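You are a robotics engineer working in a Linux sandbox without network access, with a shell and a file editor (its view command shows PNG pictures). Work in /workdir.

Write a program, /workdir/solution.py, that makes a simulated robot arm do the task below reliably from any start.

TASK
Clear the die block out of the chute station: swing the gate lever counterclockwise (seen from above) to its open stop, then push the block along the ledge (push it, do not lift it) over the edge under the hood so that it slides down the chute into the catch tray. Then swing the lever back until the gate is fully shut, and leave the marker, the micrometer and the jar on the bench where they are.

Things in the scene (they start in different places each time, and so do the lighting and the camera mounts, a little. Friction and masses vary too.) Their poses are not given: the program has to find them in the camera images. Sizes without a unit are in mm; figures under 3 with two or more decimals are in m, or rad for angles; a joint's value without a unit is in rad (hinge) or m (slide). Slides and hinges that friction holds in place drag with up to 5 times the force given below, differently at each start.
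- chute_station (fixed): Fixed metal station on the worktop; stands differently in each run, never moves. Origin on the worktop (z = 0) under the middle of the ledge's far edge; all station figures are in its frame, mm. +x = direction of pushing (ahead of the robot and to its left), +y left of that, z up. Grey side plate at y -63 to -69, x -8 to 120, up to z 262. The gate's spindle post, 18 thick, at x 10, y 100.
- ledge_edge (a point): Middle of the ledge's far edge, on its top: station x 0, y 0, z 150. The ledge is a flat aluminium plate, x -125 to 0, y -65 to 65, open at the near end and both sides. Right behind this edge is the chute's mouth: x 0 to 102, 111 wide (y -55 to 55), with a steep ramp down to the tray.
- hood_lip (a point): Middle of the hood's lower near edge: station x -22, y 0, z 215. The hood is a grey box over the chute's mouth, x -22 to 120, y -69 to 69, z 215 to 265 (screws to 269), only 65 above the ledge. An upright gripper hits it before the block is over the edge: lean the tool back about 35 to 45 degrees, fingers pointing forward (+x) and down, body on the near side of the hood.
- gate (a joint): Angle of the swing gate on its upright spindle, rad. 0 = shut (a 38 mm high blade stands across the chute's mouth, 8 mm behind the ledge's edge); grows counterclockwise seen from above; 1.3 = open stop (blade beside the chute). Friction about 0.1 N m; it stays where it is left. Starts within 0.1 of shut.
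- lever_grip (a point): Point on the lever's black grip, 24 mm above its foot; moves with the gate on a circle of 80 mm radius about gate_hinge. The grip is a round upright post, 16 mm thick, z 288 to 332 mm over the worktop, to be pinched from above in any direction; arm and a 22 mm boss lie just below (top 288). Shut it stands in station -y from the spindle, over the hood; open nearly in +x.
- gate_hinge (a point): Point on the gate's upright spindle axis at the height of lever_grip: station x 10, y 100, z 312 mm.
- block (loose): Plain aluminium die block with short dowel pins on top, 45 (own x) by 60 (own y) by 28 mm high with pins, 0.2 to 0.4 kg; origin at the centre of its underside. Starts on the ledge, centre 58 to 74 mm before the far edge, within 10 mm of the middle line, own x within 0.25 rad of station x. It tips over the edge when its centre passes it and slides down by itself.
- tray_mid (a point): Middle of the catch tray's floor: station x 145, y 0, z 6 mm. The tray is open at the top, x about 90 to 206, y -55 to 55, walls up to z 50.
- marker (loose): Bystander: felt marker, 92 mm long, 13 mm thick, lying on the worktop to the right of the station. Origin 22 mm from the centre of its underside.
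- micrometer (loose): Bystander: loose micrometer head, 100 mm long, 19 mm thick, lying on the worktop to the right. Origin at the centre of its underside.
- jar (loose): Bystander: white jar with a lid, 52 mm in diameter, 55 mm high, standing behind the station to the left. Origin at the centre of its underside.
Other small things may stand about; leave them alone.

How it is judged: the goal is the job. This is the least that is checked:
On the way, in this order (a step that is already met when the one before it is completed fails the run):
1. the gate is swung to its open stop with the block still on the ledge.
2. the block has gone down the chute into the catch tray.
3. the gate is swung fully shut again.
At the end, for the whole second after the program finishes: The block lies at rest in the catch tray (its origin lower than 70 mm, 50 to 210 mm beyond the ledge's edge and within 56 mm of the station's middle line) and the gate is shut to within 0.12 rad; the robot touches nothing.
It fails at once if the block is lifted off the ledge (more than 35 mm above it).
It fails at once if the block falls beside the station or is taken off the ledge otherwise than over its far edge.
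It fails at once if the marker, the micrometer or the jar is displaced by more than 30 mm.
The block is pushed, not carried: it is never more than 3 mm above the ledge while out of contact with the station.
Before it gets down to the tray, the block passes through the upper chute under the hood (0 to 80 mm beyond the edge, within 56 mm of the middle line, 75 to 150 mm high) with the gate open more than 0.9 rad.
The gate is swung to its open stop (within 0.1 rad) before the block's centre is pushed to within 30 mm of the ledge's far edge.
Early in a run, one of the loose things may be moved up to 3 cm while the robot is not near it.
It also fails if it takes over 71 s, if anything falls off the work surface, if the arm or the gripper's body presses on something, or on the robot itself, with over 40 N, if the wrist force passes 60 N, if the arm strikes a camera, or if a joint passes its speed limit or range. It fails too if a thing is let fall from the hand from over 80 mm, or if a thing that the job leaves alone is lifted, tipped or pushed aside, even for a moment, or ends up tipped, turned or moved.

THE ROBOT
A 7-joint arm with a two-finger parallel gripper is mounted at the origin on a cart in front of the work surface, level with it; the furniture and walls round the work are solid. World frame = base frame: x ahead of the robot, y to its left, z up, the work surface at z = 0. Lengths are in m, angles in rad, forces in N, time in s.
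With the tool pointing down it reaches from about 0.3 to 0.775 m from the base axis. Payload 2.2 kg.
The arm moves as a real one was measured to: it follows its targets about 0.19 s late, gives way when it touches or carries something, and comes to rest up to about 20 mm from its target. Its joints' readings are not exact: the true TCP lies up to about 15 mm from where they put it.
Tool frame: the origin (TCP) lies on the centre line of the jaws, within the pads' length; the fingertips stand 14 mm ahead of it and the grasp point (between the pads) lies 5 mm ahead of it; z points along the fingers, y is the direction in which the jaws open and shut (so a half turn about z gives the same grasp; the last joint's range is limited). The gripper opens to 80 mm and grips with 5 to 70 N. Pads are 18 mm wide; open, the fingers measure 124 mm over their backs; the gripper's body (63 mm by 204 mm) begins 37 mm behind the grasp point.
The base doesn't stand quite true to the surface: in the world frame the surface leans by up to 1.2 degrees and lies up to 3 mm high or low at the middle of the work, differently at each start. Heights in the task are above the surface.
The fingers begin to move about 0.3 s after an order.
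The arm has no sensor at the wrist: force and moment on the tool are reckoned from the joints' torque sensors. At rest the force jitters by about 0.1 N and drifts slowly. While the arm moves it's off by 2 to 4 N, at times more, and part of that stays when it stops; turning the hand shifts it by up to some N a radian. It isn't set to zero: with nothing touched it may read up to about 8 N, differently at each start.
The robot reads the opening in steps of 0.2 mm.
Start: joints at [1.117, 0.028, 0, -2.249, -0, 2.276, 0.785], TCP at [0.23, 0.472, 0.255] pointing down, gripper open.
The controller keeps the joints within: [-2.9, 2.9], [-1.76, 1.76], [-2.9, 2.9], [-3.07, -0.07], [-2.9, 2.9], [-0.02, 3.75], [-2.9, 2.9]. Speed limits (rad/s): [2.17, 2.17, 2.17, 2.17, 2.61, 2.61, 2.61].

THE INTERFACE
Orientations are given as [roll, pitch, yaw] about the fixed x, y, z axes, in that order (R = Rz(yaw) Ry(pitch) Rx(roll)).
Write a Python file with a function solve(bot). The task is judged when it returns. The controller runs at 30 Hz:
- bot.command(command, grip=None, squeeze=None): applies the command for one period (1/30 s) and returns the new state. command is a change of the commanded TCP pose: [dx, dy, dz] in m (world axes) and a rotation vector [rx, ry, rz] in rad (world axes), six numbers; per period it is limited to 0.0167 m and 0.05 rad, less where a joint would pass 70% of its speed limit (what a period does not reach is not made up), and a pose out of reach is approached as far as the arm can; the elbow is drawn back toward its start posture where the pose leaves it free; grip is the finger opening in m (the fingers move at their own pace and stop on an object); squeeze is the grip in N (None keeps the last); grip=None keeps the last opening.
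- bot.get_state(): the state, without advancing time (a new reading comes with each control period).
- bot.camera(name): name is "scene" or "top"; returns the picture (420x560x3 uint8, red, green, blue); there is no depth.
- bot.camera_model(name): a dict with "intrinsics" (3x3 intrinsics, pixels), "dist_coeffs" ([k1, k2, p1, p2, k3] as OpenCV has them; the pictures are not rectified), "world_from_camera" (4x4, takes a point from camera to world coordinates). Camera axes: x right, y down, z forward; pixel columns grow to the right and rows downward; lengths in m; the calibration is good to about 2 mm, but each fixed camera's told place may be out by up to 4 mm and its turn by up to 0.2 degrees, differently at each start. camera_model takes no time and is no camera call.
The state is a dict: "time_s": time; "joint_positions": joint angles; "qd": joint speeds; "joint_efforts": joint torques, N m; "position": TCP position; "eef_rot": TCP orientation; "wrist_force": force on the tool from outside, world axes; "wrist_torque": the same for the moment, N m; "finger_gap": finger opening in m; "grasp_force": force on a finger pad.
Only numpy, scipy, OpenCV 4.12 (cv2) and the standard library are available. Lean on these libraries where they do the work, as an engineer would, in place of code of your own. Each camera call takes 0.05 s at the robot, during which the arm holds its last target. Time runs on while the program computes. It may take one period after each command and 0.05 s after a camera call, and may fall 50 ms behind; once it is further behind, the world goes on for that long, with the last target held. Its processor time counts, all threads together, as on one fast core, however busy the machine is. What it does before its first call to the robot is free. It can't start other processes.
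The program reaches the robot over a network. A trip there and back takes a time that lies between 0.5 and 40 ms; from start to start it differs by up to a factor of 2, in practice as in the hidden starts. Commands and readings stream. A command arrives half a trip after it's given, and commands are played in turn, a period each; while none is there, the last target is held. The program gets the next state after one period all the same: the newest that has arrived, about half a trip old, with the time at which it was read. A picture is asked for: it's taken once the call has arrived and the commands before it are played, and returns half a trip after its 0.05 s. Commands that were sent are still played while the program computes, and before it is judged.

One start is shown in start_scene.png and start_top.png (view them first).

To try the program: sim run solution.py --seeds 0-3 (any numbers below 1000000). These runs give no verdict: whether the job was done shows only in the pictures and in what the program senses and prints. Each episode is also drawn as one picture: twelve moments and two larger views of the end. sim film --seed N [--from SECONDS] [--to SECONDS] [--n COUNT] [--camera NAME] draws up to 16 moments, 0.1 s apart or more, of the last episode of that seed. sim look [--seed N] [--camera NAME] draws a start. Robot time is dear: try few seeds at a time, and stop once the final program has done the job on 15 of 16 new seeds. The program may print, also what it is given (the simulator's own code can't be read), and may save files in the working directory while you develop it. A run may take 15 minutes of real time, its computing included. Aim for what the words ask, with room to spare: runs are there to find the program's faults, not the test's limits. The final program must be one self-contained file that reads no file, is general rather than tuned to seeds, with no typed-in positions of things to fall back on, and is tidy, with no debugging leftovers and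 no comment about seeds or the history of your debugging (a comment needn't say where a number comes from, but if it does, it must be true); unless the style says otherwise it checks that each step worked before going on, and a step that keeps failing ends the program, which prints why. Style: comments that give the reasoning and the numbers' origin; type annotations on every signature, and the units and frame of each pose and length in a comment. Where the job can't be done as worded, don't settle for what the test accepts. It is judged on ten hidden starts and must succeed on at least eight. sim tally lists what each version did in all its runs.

View /workdir/start_scene.png

View /workdir/start_top.png

```bash
cd /workdir; ls -la; sim --help; sim run --help; sim look --help; sim film --help; python3 -V; nproc
```

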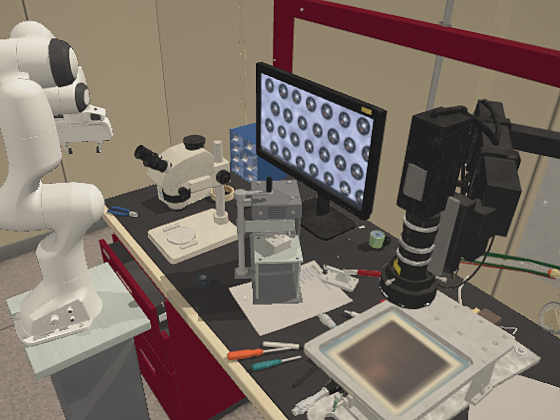

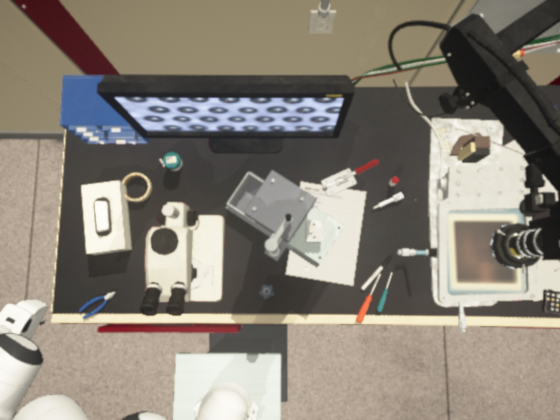

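```text
total 620
drwxr-xr-x  3 agent agent   4096 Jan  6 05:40 .
drwxr-xr-x 23 root  root    4096 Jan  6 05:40 ..
drwxr-xr-x  2 agent agent   4096 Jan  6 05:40 pics
-rw-r--r--  1 agent agent 338372 Jan  1  1970 start_scene.png
-rw-r--r--  1 agent agent 281272 Jan  1  1970 start_top.png
usage: sim [-h] {run,look,film,tally} ...

positional arguments:
  {run,look,film,tally}

options:
  -h, --help            show this help message and exit
usage: sim run [-h] [--seeds SEEDS] [--film] program

positional arguments:
  program

options:
  -h, --help     show this help message and exit
  --seeds SEEDS
  --film
usage: sim look [-h] [--seed SEED] [--camera CAMERA]

options:
  -h, --help       show this help message and exit
  --seed SEED
  --camera CAMERA
usage: sim film [-h] [--seed SEED] [--from START] [--to STOP] [--n N]
                [--camera CAMERA]

options:
  -h, --help       show this help message and exit
  --seed SEED
  --from START
  --to STOP
  --n N
  --camera CAMERA
Python 3.13.15
4
```

```bash
cd /workdir; mkdir -p data; cat > grab.py <<'E'
import numpy as np, cv2, pickle, time, os
def solve(bot):
    d={}
    for n in ("scene","top"):
        d[n]=[bot.camera(n) for _ in range(3)]; d[n+"_m"]=bot.camera_model(n)
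    d['s']=bot.get_state()
    k=len([f for f in os.listdir('/workdir/data') if f.startswith('g')])
    pickle.dump(d,open(f'/workdir/data/g{time.time_ns()}.pkl','wb'))
    print(d['s'],d['scene_m'],d['top_m'])
E
time sim run grab.py --seeds 0-1; ls -la data pics; sim look --seed 2; sim tally
```

```text
seed 0: ran (1.67 s)
  peaks (forces smoothed over 0.04 s; joint_speed as a share of its limit): {'wrist_N': 0.03, 'joint_speed': 0.0}
  printed:
    {'time_s': 0.3667, 'joint_positions': array([ 1.11689914e+00,  3.29529282e-02,  8.15551956e-05, -2.24826465e+00,
           -2.57188055e-06,  2.27646097e+00,  7.85398792e-01]), 'qd': array([-4.97613312e-04, -9.69300775e-06, -4.73583281e-05,  1.58990824e-04,
            1.15646767e-04,  1.58878950e-04, -1.93672969e-04]), 'joint_efforts': array([  0.50506205, -31.53706604,   0.55309854,  21.36590626,
             0.65356783,   2.0251001 ,  -0.15828788]), 'position': array([0.23006948, 0.47167625, 0.25220944]), 'eef_rot': array([-3.14159192,  0.00475661,  1.11698054]), 'wrist_force': array([ 1.92863416,  1.56722107, -3.14260335]), 'wrist_torque': array([ 0.20607979, -0.44723994, -0.12217552]), 'grasp_force': 0.0, 'finger_gap': 0.08055} {'intrinsics': array([[479.40967884,   0.        , 276.22351597],
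           [  0.        , 479.40967884, 214.24606388],
           [  0.        ,   0.        ,   1.        ]]), 'dist_coeffs': array([-0.02141237,  0.        ,  0.        ,  0.        ,  0.        ]), 'world_from_camera': array([[ 0.78680262, -0.34092407,  0.51450211, -0.17259627],
           [-0.61625459, -0.38769961,  0.6855066 , -1.13000137],
           [-0.03423344, -0.85642267, -0.51513909,  0.91785225],
           [ 0.        ,  0.        ,  0.        ,  1.        ]])} {'intrinsics': array([[480.25408076,   0.        , 281.02841962],
           [  0.        , 480.25408076, 206.99254954],
           [  0.        ,   0.        ,   1.        ]]), 'dist_coeffs': array([0.0528819, 0.       , 0.       , 0.       , 0.       ]), 'world_from_camera': array([[ 4.04517896e-03, -9.91398909e-01,  1.30812230e-01,
             4.03418330e-01],
           [-9.99692051e-01, -8.06427632e-04,  2.48022817e-02,
            -1.69977806e-01],
           [-2.44834644e-02, -1.30872276e-01, -9.91096871e-01,
             1.49761814e+00],
           [ 0.00000000e+00,  0.00000000e+00,  0.00000000e+00,
             1.00000000e+00]])}
seed 1: ran (1.67 s)
  peaks (forces smoothed over 0.04 s; joint_speed as a share of its limit): {'wrist_N': 0.04, 'joint_speed': 0.0}
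  printed:
    {'time_s': 0.3667, 'joint_positions': array([ 1.11689656e+00,  3.29967146e-02,  1.00735577e-04, -2.24825760e+00,
           -5.50435219e-06,  2.27646376e+00,  7.85395839e-01]), 'qd': array([-4.73134763e-04,  3.31318204e-04, -3.52712872e-04,  4.90060309e-04,
           -5.29504181e-04,  1.47430275e-04, -3.40673372e-05]), 'joint_efforts': array([  0.29665548, -30.41059044,   0.35314829,  22.71367795,
             0.4126233 ,   2.982864  ,  -0.19053741]), 'position': array([0.23006179, 0.4716798 , 0.25218975]), 'eef_rot': array([3.14159181, 0.00479056, 1.117002  ]), 'wrist_force': array([-0.1567521 , -3.24533117, -0.81252593]), 'wrist_torque': array([-0.14189808,  0.06296984, -0.16281079]), 'grasp_force': 0.0, 'finger_gap': 0.08055} {'intrinsics': array([[479.40967884,   0.        , 276.22351597],
           [  0.        , 479.40967884, 214.24606388],
           [  0.        ,   0.        ,   1.        ]]), 'dist_coeffs': array([-0.02141237,  0.        ,  0.        ,  0.        ,  0.        ]), 'world_from_camera': array([[ 0.79023539, -0.33516743,  0.51302127, -0.14209326],
           [-0.61261337, -0.41123023,  0.67497745, -1.10089928],
           [-0.01526061, -0.84767476, -0.53029673,  0.94309716],
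           [ 0.        ,  0.        ,  0.        ,  1.        ]])} {'intrinsics': array([[480.25408076,   0.        , 281.02841962],
           [  0.        , 480.25408076, 206.99254954],
           [  0.        ,   0.        ,   1.        ]]), 'dist_coeffs': array([0.0528819, 0.       , 0.       , 0.       , 0.       ]), 'world_from_camera': array([[-0.01945082, -0.99574852,  0.09003639,  0.42987974],
           [-0.99977746,  0.02010678,  0.00638417, -0.16311592],
           [-0.00816737, -0.08989218, -0.99591801,  1.49444193],
           [ 0.        ,  0.        ,  0.        ,  1.        ]])}
2 run
data:
total 8288
drwxr-xr-x 2 agent agent    4096 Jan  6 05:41 .
drwxr-xr-x 4 agent agent    4096 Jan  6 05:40 ..
-rw-r--r-- 1 agent agent 4235449 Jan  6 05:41 g1799214060393058642.pkl
-rw-r--r-- 1 agent agent 4235449 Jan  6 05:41 g1799214060457876429.pkl

pics:
total 8
drwxr-xr-x 2 agent agent 4096 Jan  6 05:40 .
drwxr-xr-x 4 agent agent 4096 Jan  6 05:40 ..
picture: /workdir/pics/look_1.png
version 1, grab.py: 2 runs, on seeds 0-1; peak wrist force 0 N, highest fall 0 mm, largest shift of a thing to be left alone 0 mm
The program as it stands hasn't run.

real	0m5.958s
user	0m0.027s
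sys	0m0.004s
```

```bash
cd /workdir; sim run grab.py --seeds 2-11 | grep -c ran; cat > view.py <<'E'
import pickle,glob,cv2,numpy as np
D=[pickle.load(open(f,'rb')) for f in sorted(glob.glob('data/g*.pkl'))]
if __name__=="__main__":
  for n,(x0,y0,x1,y1) in (("top",(200,140,380,300)),("scene",(190,160,370,320))):
    t=[cv2.resize(d[n][0][y0:y1,x0:x1,::-1],None,fx=2.6,fy=2.6,interpolation=cv2.INTER_CUBIC) for d in D]
    cv2.imwrite(f'pics/m_{n}.png',np.vstack([np.hstack(t[i:i+4]) for i in range(0,12,4)]))
    t=[cv2.resize(np.mean(d[n],0).astype('uint8')[y0:y1,x0:x1,::-1],None,fx=6,fy=6,interpolation=cv2.INTER_CUBIC) for d in D[:2]]
    cv2.imwrite(f'pics/z_{n}.png',np.hstack(t))
  print(np.std(D[0]['top'],0).mean())
E
python3 view.py; python3 -c "import matplotlib"
```

View /workdir/pics/m_top.png

View /workdir/pics/m_scene.png

View /workdir/pics/z_top.png

View /workdir/pics/z_scene.png

```text
10
0.3398192887023516
Traceback (most recent call last):
  File "<string>", line 1, in <module>
    import matplotlib
ModuleNotFoundError: No module named 'matplotlib'
```

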